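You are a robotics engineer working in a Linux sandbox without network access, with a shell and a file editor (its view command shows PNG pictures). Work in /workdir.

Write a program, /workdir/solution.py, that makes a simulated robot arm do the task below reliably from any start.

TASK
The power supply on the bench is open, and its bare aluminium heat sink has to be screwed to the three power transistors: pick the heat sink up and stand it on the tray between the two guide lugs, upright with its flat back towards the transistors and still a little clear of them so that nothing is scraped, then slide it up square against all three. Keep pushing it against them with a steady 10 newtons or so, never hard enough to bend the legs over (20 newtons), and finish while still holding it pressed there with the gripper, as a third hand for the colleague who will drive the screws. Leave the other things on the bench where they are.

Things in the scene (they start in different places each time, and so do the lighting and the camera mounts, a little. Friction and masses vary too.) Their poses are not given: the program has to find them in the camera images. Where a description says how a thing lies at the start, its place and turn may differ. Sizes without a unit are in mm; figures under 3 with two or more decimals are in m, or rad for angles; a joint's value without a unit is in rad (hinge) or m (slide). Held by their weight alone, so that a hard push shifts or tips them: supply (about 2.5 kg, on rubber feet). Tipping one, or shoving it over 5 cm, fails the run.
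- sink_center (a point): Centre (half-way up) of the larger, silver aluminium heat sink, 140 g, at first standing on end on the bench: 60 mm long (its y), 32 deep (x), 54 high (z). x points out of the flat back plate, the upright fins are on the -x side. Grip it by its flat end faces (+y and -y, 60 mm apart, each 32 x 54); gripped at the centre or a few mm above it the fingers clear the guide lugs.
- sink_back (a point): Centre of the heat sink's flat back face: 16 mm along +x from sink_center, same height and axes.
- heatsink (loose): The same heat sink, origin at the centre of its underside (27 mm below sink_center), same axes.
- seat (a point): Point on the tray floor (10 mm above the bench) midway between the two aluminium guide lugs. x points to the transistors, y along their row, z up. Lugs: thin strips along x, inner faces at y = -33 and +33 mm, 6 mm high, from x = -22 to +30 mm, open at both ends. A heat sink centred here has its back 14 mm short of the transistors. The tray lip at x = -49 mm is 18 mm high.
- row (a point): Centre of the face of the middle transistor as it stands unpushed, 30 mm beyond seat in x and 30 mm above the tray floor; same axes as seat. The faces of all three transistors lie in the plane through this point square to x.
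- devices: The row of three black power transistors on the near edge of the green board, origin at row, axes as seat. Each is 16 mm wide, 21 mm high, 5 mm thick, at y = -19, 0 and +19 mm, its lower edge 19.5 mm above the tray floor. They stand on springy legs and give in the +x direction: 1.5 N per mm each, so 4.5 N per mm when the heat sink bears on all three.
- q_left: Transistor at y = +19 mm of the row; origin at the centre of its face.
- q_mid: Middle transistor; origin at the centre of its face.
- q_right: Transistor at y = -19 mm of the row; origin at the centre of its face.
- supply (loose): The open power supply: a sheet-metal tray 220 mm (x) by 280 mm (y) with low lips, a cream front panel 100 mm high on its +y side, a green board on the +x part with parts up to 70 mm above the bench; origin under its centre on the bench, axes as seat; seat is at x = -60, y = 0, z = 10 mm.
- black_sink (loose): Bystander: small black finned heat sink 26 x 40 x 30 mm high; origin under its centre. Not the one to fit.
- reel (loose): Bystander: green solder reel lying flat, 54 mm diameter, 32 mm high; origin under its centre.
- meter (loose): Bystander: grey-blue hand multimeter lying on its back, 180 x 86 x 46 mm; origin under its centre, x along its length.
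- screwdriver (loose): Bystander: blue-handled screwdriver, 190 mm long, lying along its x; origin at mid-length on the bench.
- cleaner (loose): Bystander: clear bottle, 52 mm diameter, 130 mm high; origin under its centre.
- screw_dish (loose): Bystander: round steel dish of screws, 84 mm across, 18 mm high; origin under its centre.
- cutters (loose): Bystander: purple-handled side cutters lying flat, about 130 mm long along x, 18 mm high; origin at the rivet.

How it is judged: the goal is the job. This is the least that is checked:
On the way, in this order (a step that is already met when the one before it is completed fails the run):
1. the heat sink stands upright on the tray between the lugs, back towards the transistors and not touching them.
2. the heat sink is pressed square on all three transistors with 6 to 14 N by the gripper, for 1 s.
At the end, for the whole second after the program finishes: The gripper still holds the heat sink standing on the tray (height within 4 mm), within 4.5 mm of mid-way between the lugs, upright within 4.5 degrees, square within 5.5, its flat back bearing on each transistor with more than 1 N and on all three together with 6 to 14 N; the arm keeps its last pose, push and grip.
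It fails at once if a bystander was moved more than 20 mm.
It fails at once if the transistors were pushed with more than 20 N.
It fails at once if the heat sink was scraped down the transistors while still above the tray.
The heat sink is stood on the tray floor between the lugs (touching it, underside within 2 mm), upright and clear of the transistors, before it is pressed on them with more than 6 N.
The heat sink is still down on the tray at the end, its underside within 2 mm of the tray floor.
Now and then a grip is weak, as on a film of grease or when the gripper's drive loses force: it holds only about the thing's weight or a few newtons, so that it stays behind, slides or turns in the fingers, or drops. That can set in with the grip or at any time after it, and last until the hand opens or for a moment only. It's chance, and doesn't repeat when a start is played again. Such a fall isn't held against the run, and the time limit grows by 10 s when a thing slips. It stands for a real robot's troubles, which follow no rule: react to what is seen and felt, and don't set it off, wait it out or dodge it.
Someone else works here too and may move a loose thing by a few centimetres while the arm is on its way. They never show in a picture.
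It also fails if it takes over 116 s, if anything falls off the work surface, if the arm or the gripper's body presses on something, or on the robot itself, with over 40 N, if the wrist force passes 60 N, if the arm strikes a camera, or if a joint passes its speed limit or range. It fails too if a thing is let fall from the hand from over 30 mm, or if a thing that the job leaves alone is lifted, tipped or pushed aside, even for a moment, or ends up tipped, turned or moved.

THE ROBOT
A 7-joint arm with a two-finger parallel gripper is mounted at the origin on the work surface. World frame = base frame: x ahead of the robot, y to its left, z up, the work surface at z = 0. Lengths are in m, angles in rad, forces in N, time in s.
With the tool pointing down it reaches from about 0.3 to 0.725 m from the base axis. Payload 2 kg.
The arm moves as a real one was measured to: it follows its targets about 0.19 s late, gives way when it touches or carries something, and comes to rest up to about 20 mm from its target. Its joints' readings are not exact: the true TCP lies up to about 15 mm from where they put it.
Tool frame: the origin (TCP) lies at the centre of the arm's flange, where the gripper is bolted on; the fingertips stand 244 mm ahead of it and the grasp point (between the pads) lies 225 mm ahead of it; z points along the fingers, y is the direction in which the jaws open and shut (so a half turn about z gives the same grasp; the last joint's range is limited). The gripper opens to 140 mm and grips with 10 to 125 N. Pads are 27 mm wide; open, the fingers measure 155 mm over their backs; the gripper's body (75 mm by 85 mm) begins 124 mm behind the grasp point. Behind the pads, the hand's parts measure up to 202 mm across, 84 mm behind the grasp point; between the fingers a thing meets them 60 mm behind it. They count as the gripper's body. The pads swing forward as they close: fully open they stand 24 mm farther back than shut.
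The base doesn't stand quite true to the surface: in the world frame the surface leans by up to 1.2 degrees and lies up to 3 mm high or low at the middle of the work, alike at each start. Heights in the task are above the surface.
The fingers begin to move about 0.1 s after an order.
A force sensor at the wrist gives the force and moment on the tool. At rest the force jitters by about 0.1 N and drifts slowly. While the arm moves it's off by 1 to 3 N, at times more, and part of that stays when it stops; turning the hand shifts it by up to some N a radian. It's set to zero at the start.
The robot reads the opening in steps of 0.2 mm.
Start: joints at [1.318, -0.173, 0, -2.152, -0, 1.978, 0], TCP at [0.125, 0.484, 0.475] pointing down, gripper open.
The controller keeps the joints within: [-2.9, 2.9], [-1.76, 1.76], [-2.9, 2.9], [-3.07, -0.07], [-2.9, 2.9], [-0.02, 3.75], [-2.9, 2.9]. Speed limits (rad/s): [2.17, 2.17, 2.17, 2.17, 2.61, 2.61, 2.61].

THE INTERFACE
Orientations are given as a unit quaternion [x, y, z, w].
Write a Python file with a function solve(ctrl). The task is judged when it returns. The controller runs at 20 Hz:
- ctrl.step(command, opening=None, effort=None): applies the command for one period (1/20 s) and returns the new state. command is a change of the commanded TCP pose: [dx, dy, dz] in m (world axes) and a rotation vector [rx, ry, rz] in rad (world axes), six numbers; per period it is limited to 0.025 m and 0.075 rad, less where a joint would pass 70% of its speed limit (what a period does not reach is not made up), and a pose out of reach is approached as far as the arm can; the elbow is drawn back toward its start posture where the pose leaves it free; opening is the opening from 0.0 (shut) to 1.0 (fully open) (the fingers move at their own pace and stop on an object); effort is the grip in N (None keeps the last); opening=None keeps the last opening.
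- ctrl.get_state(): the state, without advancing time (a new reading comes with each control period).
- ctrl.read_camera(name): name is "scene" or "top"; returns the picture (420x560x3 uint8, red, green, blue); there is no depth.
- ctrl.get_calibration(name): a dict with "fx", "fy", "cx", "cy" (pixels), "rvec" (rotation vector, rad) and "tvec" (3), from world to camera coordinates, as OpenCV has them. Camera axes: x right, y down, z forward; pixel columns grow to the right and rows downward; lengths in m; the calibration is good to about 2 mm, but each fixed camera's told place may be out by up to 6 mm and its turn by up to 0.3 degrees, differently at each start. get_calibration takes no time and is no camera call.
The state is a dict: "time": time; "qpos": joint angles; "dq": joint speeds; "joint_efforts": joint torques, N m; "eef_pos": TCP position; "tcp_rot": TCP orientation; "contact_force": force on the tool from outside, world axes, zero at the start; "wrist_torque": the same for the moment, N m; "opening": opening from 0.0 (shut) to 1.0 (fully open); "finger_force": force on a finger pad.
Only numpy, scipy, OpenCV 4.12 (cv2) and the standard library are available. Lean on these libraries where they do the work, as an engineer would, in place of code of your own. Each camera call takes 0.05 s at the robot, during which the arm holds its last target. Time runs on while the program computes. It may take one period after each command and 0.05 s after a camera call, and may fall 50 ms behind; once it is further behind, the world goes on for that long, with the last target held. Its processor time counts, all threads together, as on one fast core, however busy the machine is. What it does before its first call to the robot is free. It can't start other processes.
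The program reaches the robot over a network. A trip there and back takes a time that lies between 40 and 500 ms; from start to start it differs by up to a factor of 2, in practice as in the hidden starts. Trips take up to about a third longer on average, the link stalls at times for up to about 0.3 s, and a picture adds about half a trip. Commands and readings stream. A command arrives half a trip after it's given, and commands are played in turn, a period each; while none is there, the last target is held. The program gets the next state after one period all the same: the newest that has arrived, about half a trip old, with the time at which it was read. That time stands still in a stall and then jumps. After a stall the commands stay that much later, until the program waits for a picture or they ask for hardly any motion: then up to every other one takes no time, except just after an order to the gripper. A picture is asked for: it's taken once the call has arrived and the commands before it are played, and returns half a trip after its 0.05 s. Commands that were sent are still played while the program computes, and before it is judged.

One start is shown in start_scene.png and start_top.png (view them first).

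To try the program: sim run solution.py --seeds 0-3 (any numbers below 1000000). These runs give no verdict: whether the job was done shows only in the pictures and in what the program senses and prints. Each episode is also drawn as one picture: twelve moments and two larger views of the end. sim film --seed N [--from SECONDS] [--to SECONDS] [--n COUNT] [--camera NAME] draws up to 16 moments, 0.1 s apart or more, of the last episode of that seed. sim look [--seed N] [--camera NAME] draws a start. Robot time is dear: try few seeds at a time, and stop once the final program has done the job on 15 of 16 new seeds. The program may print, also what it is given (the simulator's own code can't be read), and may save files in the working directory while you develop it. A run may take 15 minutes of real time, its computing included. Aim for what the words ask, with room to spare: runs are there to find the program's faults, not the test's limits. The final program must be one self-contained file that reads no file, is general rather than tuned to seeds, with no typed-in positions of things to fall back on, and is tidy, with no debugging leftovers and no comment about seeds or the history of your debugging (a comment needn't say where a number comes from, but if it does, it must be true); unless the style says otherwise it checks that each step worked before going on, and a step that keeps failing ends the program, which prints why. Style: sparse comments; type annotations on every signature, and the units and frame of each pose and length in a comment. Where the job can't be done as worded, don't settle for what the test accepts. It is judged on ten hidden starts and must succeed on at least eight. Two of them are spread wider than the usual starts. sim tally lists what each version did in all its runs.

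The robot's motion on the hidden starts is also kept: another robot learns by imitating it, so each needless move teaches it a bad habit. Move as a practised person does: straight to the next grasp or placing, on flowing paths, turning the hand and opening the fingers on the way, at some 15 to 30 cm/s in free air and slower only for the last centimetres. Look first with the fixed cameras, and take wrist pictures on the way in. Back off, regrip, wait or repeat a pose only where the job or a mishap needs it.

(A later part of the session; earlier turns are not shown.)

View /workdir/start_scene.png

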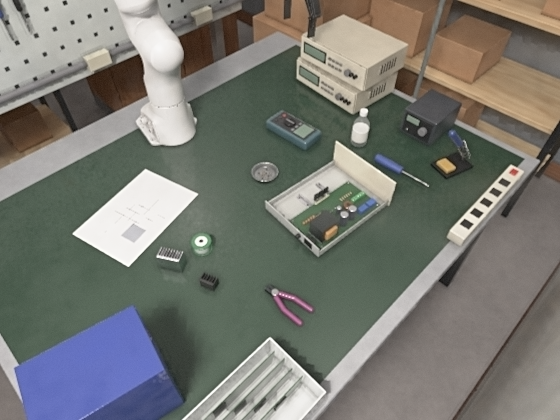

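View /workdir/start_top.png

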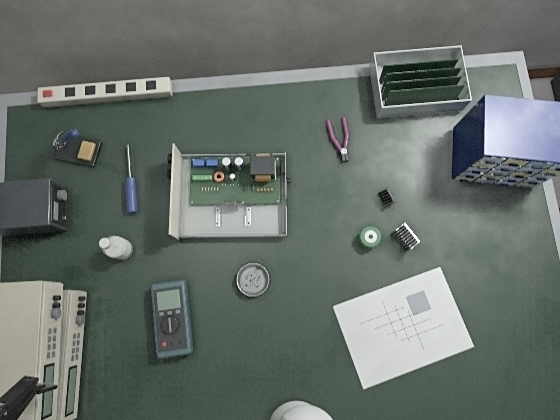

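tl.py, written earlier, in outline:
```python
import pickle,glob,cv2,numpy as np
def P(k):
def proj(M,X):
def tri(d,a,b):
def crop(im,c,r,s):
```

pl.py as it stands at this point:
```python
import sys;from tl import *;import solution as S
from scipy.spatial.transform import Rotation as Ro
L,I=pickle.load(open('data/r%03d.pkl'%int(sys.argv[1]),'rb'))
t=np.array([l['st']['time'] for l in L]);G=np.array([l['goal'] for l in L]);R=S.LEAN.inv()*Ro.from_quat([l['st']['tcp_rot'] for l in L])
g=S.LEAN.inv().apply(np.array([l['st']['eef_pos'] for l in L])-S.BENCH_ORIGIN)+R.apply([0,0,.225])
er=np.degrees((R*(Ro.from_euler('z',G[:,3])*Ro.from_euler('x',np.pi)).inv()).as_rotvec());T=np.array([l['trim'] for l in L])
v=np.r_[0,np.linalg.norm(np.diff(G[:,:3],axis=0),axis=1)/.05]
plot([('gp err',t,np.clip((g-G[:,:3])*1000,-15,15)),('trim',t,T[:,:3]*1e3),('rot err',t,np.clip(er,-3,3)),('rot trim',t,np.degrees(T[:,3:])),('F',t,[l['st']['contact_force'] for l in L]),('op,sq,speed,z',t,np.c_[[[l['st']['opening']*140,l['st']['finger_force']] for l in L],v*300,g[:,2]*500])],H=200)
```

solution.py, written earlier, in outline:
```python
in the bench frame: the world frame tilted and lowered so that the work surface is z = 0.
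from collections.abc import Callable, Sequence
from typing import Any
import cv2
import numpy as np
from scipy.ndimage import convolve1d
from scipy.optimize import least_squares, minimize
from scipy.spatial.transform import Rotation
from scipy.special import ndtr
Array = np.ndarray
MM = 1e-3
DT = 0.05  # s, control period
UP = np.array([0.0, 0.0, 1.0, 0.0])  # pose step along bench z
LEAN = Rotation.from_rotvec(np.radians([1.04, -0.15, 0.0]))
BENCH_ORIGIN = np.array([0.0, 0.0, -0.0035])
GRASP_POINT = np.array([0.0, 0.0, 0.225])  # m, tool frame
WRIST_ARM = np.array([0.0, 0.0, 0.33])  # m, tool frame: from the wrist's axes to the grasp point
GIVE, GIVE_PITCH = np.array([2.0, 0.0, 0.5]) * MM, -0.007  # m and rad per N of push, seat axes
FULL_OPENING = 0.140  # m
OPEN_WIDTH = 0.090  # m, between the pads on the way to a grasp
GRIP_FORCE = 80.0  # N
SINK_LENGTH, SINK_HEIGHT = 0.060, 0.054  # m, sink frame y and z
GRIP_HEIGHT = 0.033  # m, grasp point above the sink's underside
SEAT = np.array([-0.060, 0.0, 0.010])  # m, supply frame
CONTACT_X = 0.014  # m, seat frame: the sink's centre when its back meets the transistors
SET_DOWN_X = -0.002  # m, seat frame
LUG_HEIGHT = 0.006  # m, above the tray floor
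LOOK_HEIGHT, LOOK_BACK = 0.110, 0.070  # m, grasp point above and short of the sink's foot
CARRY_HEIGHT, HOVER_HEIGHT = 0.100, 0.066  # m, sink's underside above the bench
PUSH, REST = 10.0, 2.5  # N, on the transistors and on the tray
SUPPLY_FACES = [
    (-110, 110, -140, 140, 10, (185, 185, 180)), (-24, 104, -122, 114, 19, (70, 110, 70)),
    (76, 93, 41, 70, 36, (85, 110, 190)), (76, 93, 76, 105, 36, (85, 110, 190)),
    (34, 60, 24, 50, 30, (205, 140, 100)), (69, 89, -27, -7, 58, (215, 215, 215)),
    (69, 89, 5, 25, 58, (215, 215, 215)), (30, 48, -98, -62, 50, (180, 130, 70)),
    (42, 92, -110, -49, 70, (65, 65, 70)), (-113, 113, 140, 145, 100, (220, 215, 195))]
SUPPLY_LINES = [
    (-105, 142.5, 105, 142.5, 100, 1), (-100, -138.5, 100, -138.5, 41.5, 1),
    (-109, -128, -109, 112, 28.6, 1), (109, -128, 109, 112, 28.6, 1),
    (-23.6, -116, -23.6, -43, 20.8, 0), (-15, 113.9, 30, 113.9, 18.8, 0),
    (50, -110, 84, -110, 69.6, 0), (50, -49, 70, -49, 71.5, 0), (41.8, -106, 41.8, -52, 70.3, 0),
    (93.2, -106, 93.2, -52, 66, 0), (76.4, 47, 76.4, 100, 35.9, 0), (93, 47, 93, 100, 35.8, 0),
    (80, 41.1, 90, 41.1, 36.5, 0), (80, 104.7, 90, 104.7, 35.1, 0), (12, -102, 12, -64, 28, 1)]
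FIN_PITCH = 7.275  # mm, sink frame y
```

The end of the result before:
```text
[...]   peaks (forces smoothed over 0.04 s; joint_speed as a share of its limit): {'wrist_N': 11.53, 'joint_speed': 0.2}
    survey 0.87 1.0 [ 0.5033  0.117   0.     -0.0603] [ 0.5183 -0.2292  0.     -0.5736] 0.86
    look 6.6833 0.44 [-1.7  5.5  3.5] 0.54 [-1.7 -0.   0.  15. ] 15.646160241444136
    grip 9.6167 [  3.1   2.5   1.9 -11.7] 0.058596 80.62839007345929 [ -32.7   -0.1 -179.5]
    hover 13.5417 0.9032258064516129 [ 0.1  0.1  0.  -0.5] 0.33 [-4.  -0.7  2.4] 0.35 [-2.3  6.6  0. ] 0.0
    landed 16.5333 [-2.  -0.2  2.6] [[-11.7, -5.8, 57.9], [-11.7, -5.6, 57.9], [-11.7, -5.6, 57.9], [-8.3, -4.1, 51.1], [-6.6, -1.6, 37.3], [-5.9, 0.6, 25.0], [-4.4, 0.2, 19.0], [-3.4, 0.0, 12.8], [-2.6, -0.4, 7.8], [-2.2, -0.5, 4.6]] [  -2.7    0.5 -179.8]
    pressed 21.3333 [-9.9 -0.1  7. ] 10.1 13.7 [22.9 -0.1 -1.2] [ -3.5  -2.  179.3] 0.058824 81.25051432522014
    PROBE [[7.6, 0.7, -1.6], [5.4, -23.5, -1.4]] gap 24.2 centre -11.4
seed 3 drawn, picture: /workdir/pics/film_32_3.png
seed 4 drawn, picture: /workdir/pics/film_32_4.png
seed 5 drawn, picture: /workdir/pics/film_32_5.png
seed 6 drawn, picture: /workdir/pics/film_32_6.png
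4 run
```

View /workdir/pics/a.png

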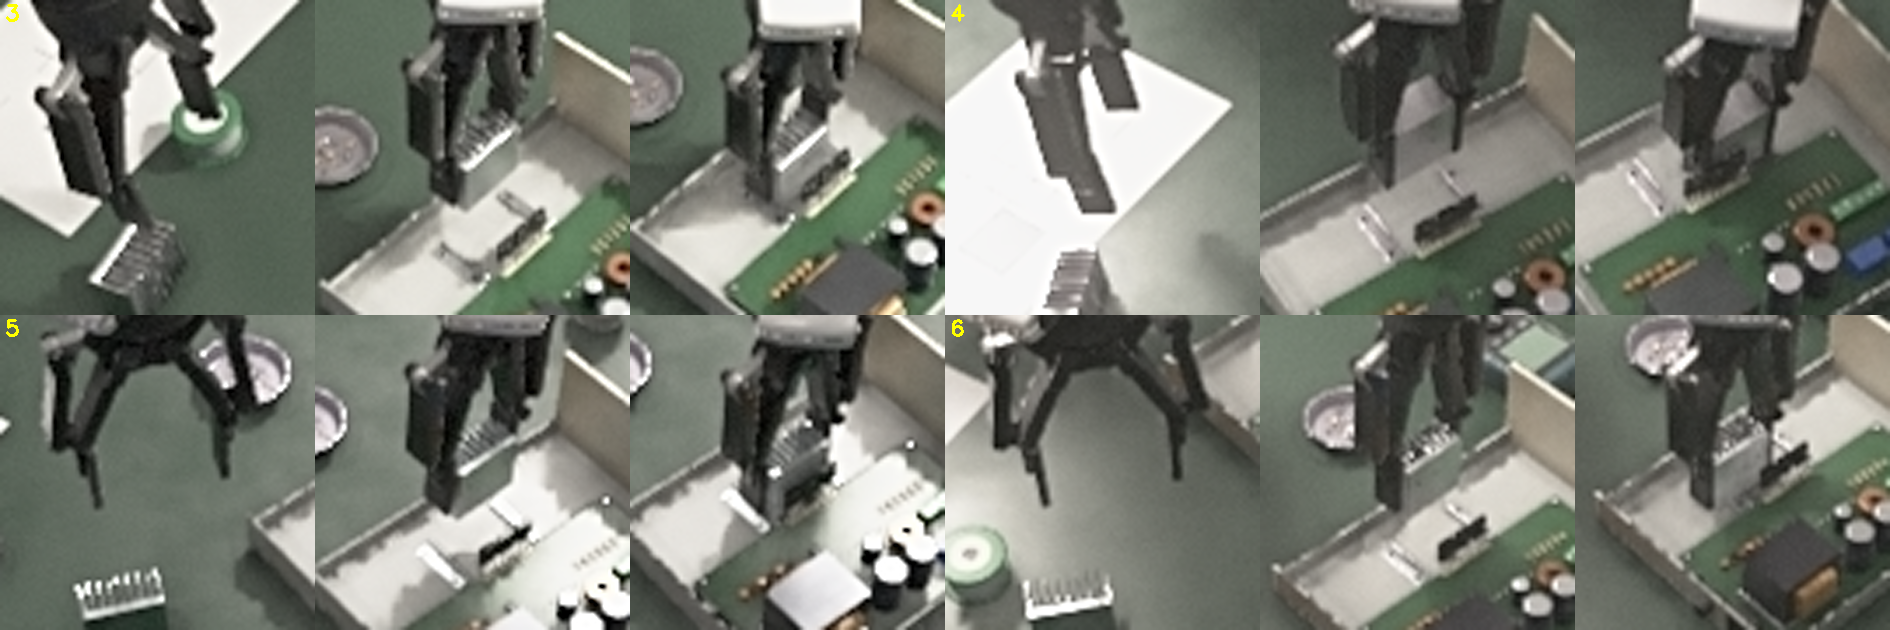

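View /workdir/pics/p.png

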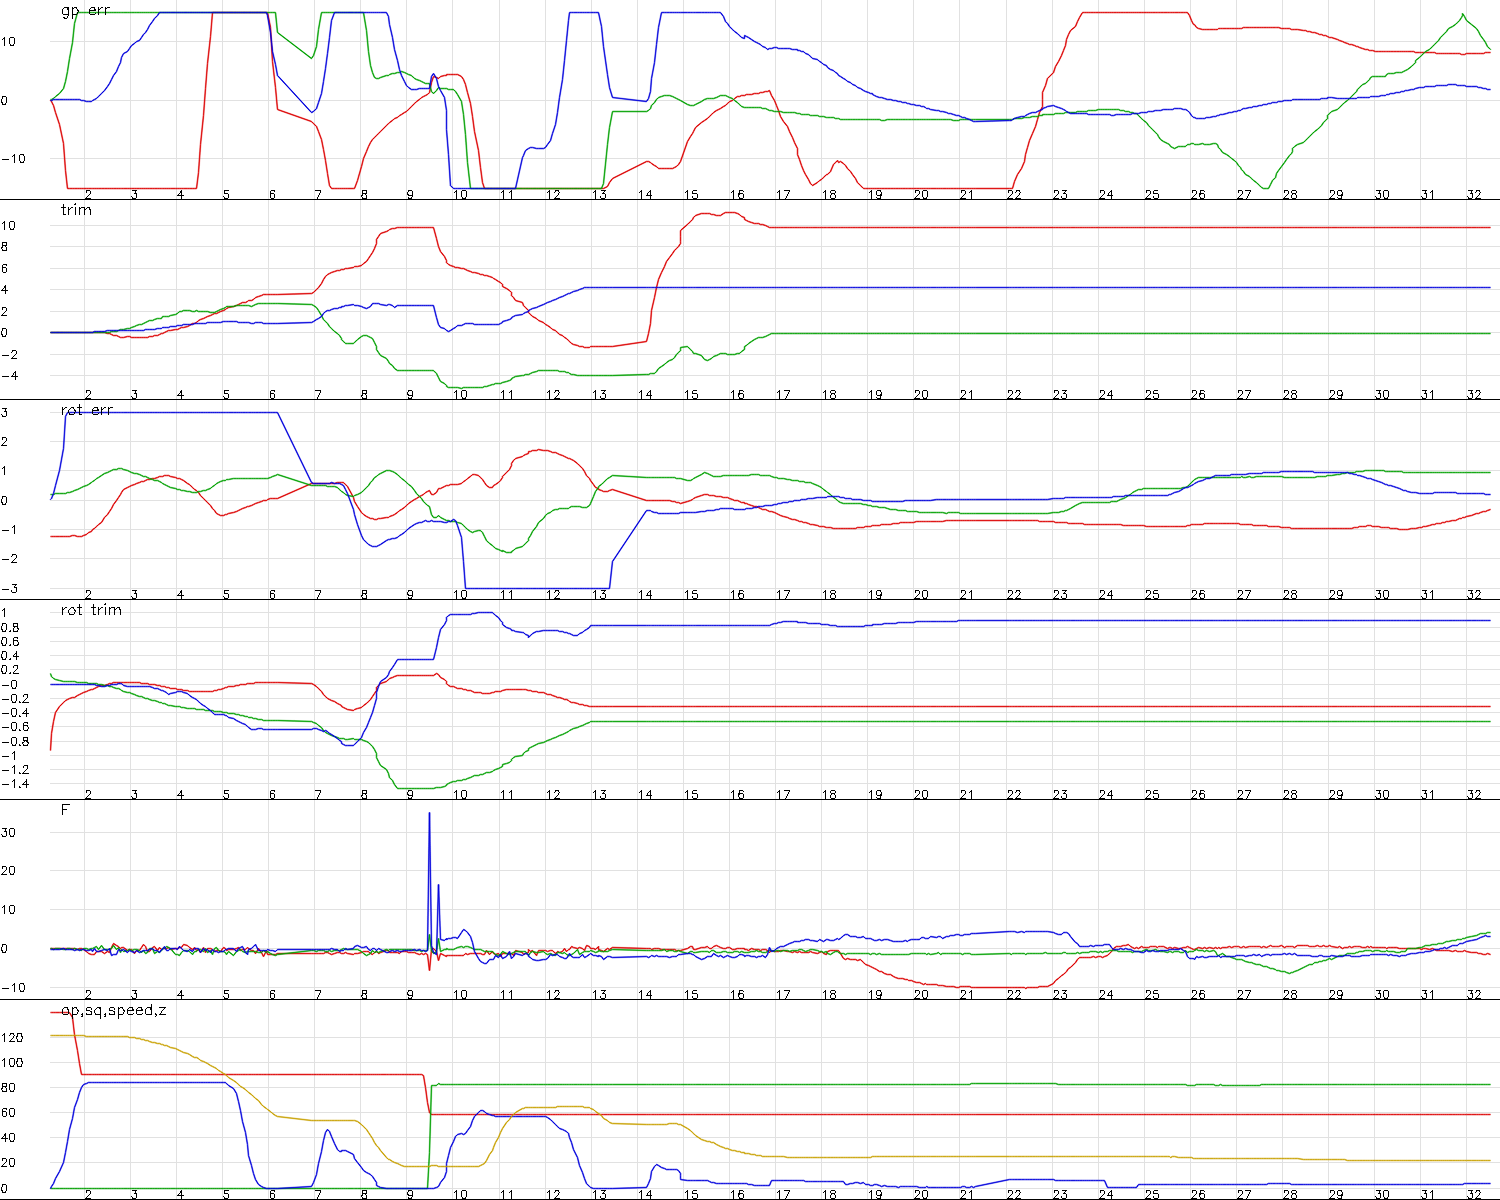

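```bash
cd /workdir; python3 - <<'E'
from tl import *
from scipy.spatial.transform import Rotation as Ro
rows=[]
for sd in(4,6):
    L,I=pickle.load(open('data/r%03d.pkl'%sd,'rb'));row=[]
    for d in I[3:6]:
        s=d['st'];g=s['eef_pos']+Ro.from_quat(s['tcp_rot']).apply([0,0,.215]);c=crop(d['im'],proj(P(d['cal']),g),30,10);row.append(np.uint8(255*np.clip(c/(150 if sd==4 else 220),0,1)**.8))
    rows.append(np.hstack(row))
cv2.imwrite('pics/a.png',np.vstack(rows)[:,:,::-1])
E
python3 pl.py 6
```

View /workdir/pics/a.png

View /workdir/pics/p.png

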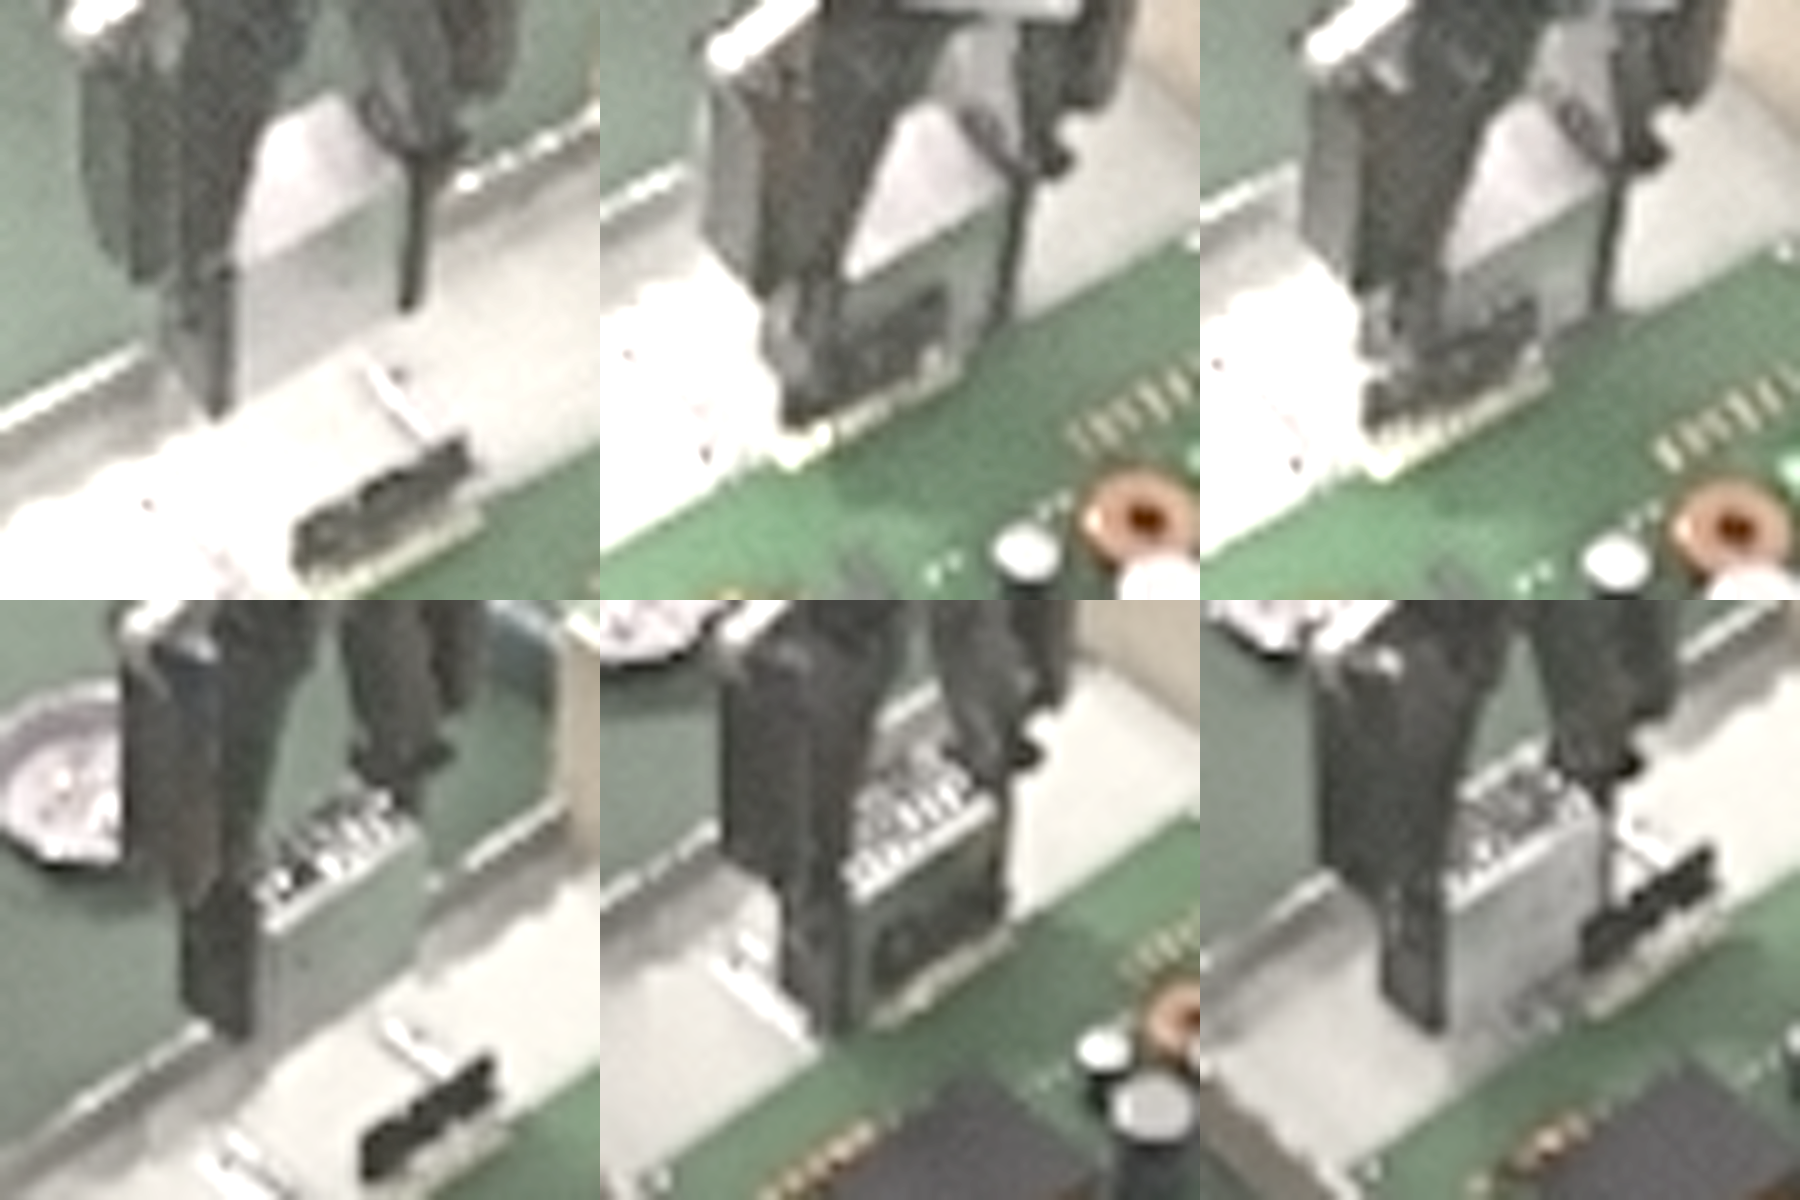

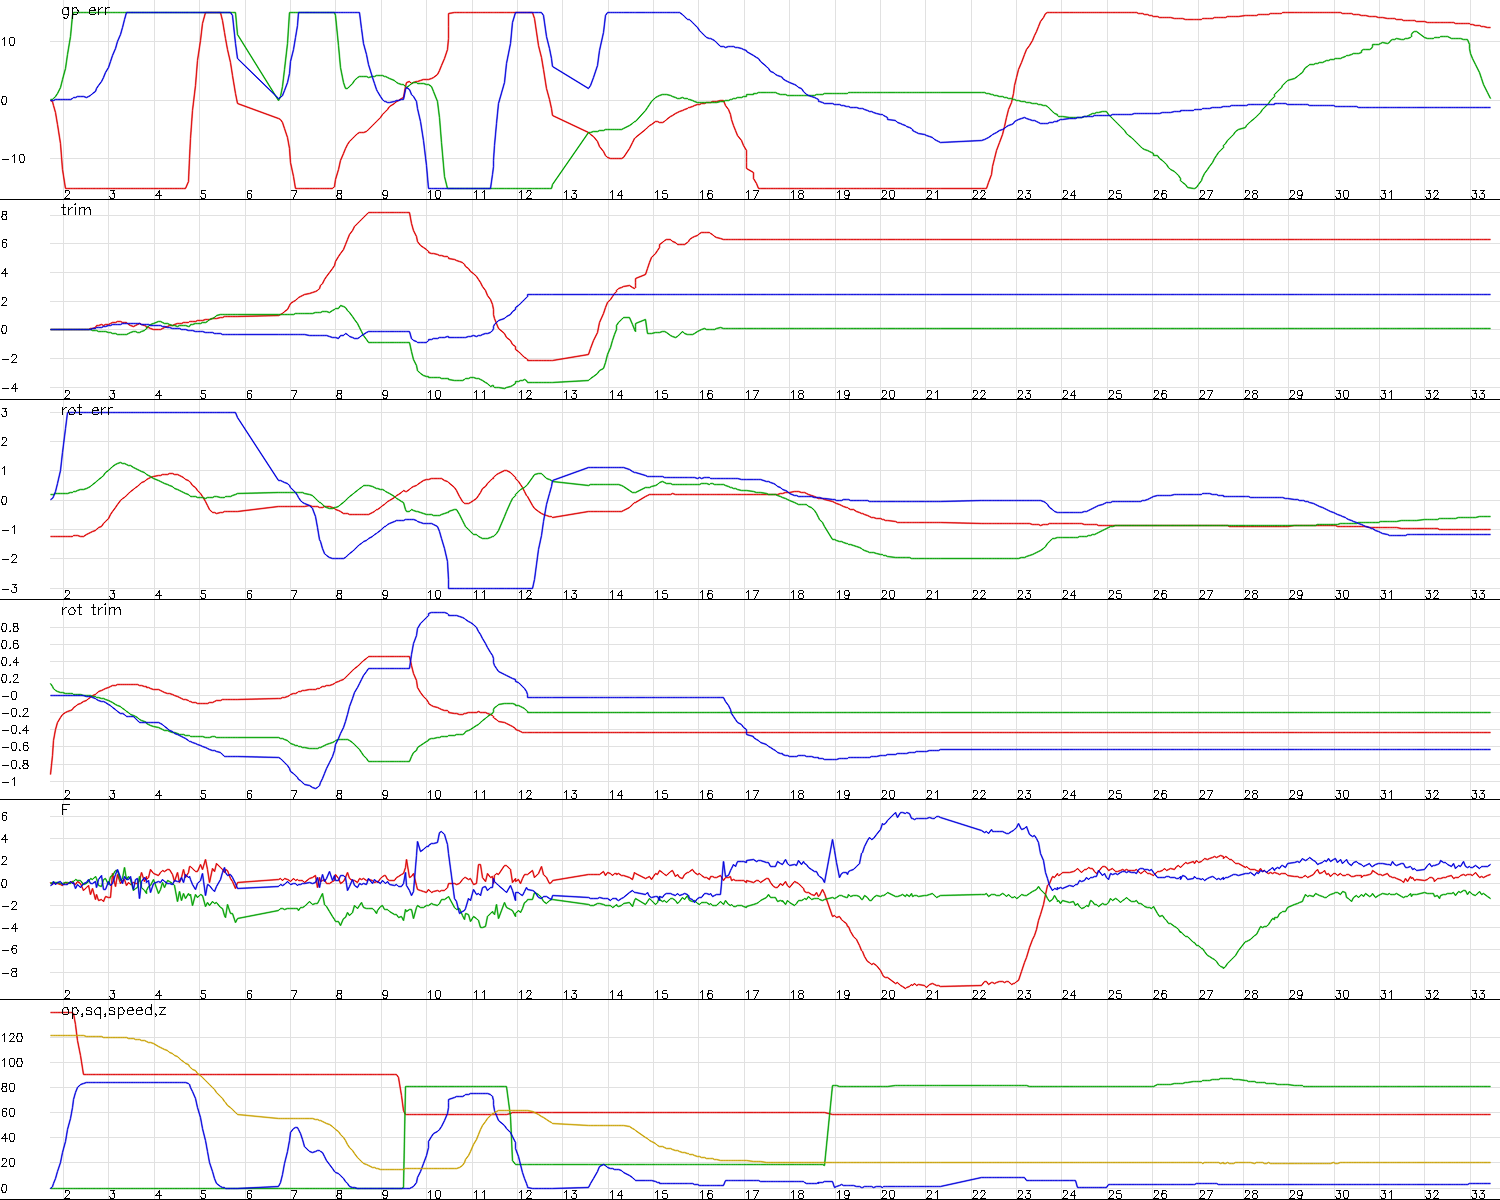

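```bash
cd /workdir; sim film --seed 4 --from 8.4 --to 10.6 --n 12; python3 pl.py 4
```

```text
picture: /workdir/pics/part_0_4.png
```

View /workdir/pics/part_0_4.png

View /workdir/pics/p.png

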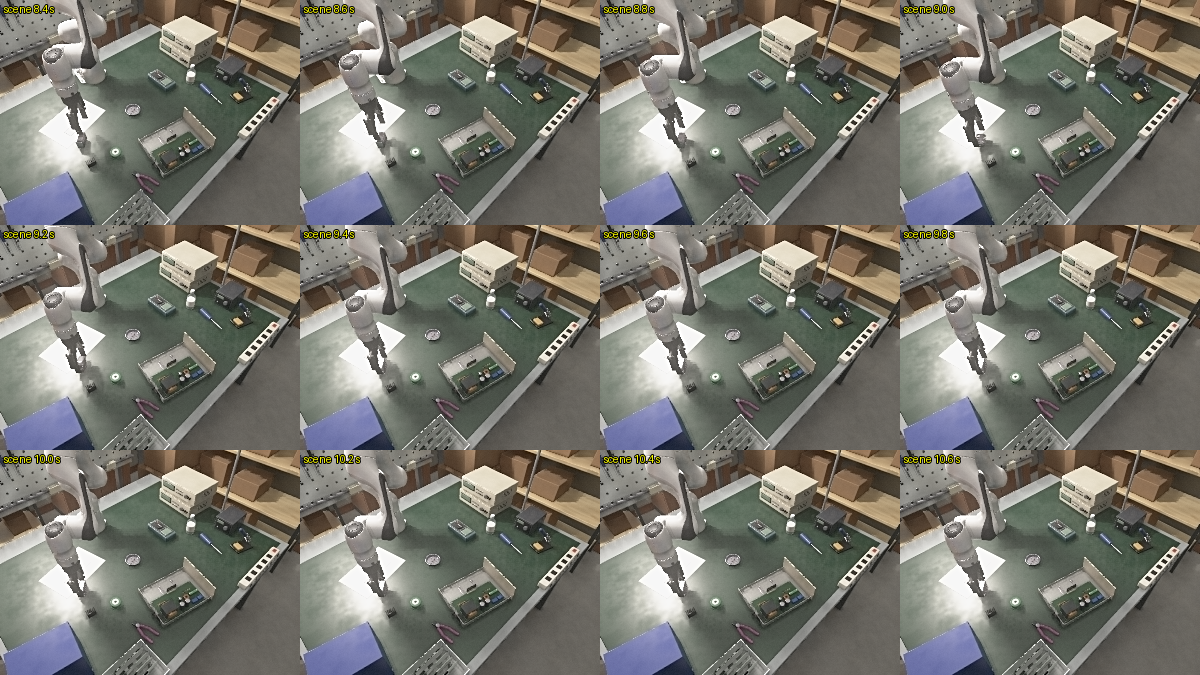

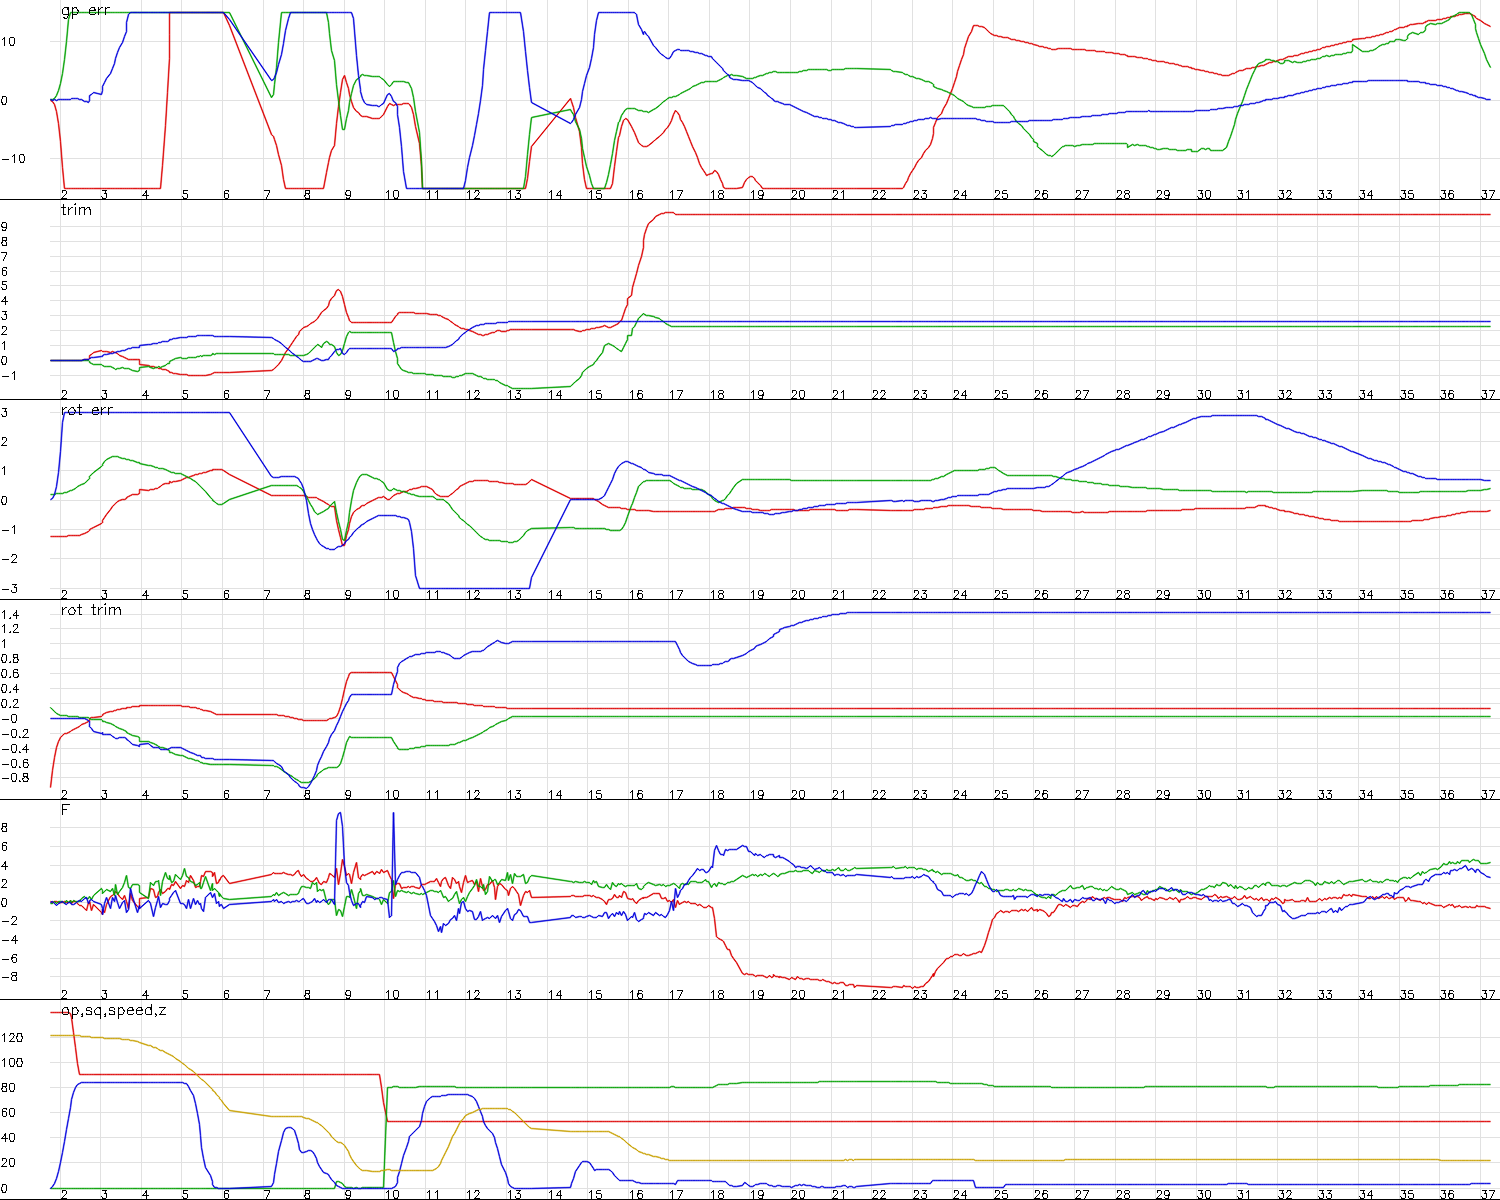

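```bash
cd /workdir; cat > gm2.py <<'E'
from tl import *;import solution as S
from scipy.spatial.transform import Rotation as Ro
np.set_printoptions(precision=1,suppress=True,linewidth=170);MM=1e-3
X=[]
def add(im,cal,s,tag):
    R=S.LEAN.inv()*Ro.from_quat(s['tcp_rot']);X.append((S.View(im,cal,np.zeros(3)),S.LEAN.inv().apply(s['eef_pos']-S.BENCH_ORIGIN)+R.apply(S.GRASP_POINT),R,s['opening']*.14,tag))
I2=pickle.load(open('data/t2.pkl','rb'))[1];I1=pickle.load(open('data/t1.pkl','rb'))[1]
for d in I2[:8]+I2[10:]: add(d['scene'],d['scene_cal'],d['state'],'t2')
for d in I1[1:3]: add(d['scene'],d['scene_cal'],d['state'],'t1')
for f in sorted(glob.glob('data/r0*')):
    for k,d in enumerate(pickle.load(open(f,'rb'))[1][2:5]): add(d['im'],d['cal'],d['st'],f[5:9]+'-%d'%k)
def mk(p):
  def links(width):
    w=width/2/MM;sw=np.arcsin(w/100-.049);tip=144+100*np.cos(sw);heel=(w+p[2],tip-p[3])
    L=(((w+p[16]/2,tip),(w+p[16]/2,tip-p[7]),p[16],27),((12.7,p[8]),(w+p[0],tip-p[1]),p[9],p[10]),((30.6+p[4]*np.sin(sw+p[5]/50),p[6]+p[4]*np.cos(sw+p[5]/50)),heel,p[11],p[12]),((w+p[17],tip-p[18]),(w+p[19],tip-p[13]),p[14],p[15]))
    B=[]
    for a,b,t,br in L:
        a,b=np.array(a),np.array(b);n=(b-a)[::-1]*[1,-1]*t/2/np.linalg.norm(b-a)
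        box=np.array([[x,*c] for x in(-br/2,br/2) for c in(a+n,a-n,b+n,b-n)]);B+=[box*[1,s,1]*MM-S.GRASP_POINT for s in(1,-1)]
    return B
  return links
from multiprocessing import Pool
cv2.setNumThreads(1)
def cost(p):
    S.finger_links=mk(p);return -np.mean([S.find_hand(*x[:4])[0] for x in X])
x=np.array([5.5,63,24,64,18.5,84.5,51,52,77,12.5,20,15,27,47.5,13,14,7.5,24,64,6.]);best=cost(x);print(best)
with Pool(4) as pool:
  for st in(3,3,2,2,1,1,1):
    for i in range(20):
        if i==16: continue
        c=[x+np.eye(20)[i]*k*st for k in(-2,-1,1,2)];r=pool.map(cost,c)
        if min(r)<best-1e-4: best=min(r);x=c[int(np.argmin(r))]
    print(best,x)
S.finger_links=mk(x);T=[]
for v,p,R,w,tag in X:
    sc,e=S.find_hand(v,p,R,w);print(tag,round(sc,2),e*1e3)
    c=np.round(v.project(p+R.apply([0,0,-.04])));im=np.uint8(255*(crop(v.rgb,c,36,5).clip(0,255)/255)**.7);M=np.zeros(im.shape[:2],np.uint8)
    for b in S.finger_links(w): cv2.fillConvexPoly(M,cv2.convexHull(np.int32((v.project(p+e+R.apply(b))-c+36.5)*5)),255)
    cv2.drawContours(im,cv2.findContours(M,cv2.RETR_LIST,cv2.CHAIN_APPROX_NONE)[0],-1,(255,0,0));T.append(im)
T=T[:10:2]+T[10:20]
cv2.imwrite('pics/a.png',np.vstack([np.hstack(T[i:i+5]) for i in(0,5,10)])[:,:,::-1])
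E
time python3 gm2.py
```

View /workdir/pics/a.png

```text
-0.38092087154035215
-0.44595155451032853 [ 8.5 60.  18.  67.  21.5 87.5 57.  55.  83.  12.5 20.  18.  24.  53.5  7.  17.   7.5 18.  67.   9. ]
-0.45411114780991163 [11.5 57.  18.  67.  21.5 93.5 63.  58.  86.  12.5 23.  18.  24.  50.5  4.  20.   7.5 15.  67.   9. ]
-0.4617299790735598 [13.5 59.  18.  67.  21.5 93.5 63.  58.  88.  12.5 23.  20.  22.  46.5  4.  22.   7.5 15.  67.   7. ]
-0.46346039131835653 [13.5 61.  18.  67.  21.5 95.5 63.  58.  88.  12.5 23.  20.  22.  42.5  4.  24.   7.5 15.  67.   7. ]
-0.4666846648410515 [12.5 62.  18.  68.  21.5 95.5 63.  57.  86.  12.5 23.  20.  22.  42.5  2.  24.   7.5 15.  67.   8. ]
-0.46834690041012234 [11.5 63.  18.  68.  21.5 95.5 63.  57.  86.  12.5 23.  20.  22.  42.5  2.  24.   7.5 15.  69.   8. ]
-0.46834690041012234 [11.5 63.  18.  68.  21.5 95.5 63.  57.  86.  12.5 23.  20.  22.  42.5  2.  24.   7.5 15.  69.   8. ]
t2 0.45 [-3.1  6.5  4.4]
t2 0.56 [-2.5  5.7  3.8]
t2 0.49 [-2.1  6.1  3.7]
t2 0.52 [-0.6  8.6  3.6]
t2 0.46 [-0.7  7.8  3.3]
t2 0.46 [-3.4  7.1  4.9]
t2 0.41 [-3.9  7.   5.2]
t2 0.45 [-2.6  8.7  4.9]
t2 0.47 [-1.3  7.2  3.5]
t2 0.56 [-4.8  3.9  5.5]
t1 0.41 [ 1.3 10.3  2. ]
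t1 0.45 [ 0.5 10.9  2.4]
r002-0 0.42 [0.1 8.8 2.9]
r002-1 0.43 [-2.6  7.2  6. ]
r002-2 0.47 [-3.1  6.   5.3]
r003-0 0.57 [0.9 5.5 0.6]
r003-1 0.43 [-4.1  1.2  3.2]
r003-2 0.44 [-4.3  0.7  2.7]
r004-0 0.52 [-3.6  6.4  5. ]
r004-1 0.4 [-7.9  4.9  6.7]
r004-2 0.35 [-8.4  4.4  6. ]
r005-0 0.56 [-2.3  2.3  2.7]
r005-1 0.5 [-5.6 -0.4  2.9]
r005-2 0.48 [-6.8 -1.3  2.6]
r006-0 0.57 [0.3 5.9 2.4]
r006-1 0.38 [-3.6 -0.3  2.4]
r006-2 0.43 [-4.7 -1.2  2.1]

real	0m17.238s
user	0m57.278s
sys	0m0.418s
```

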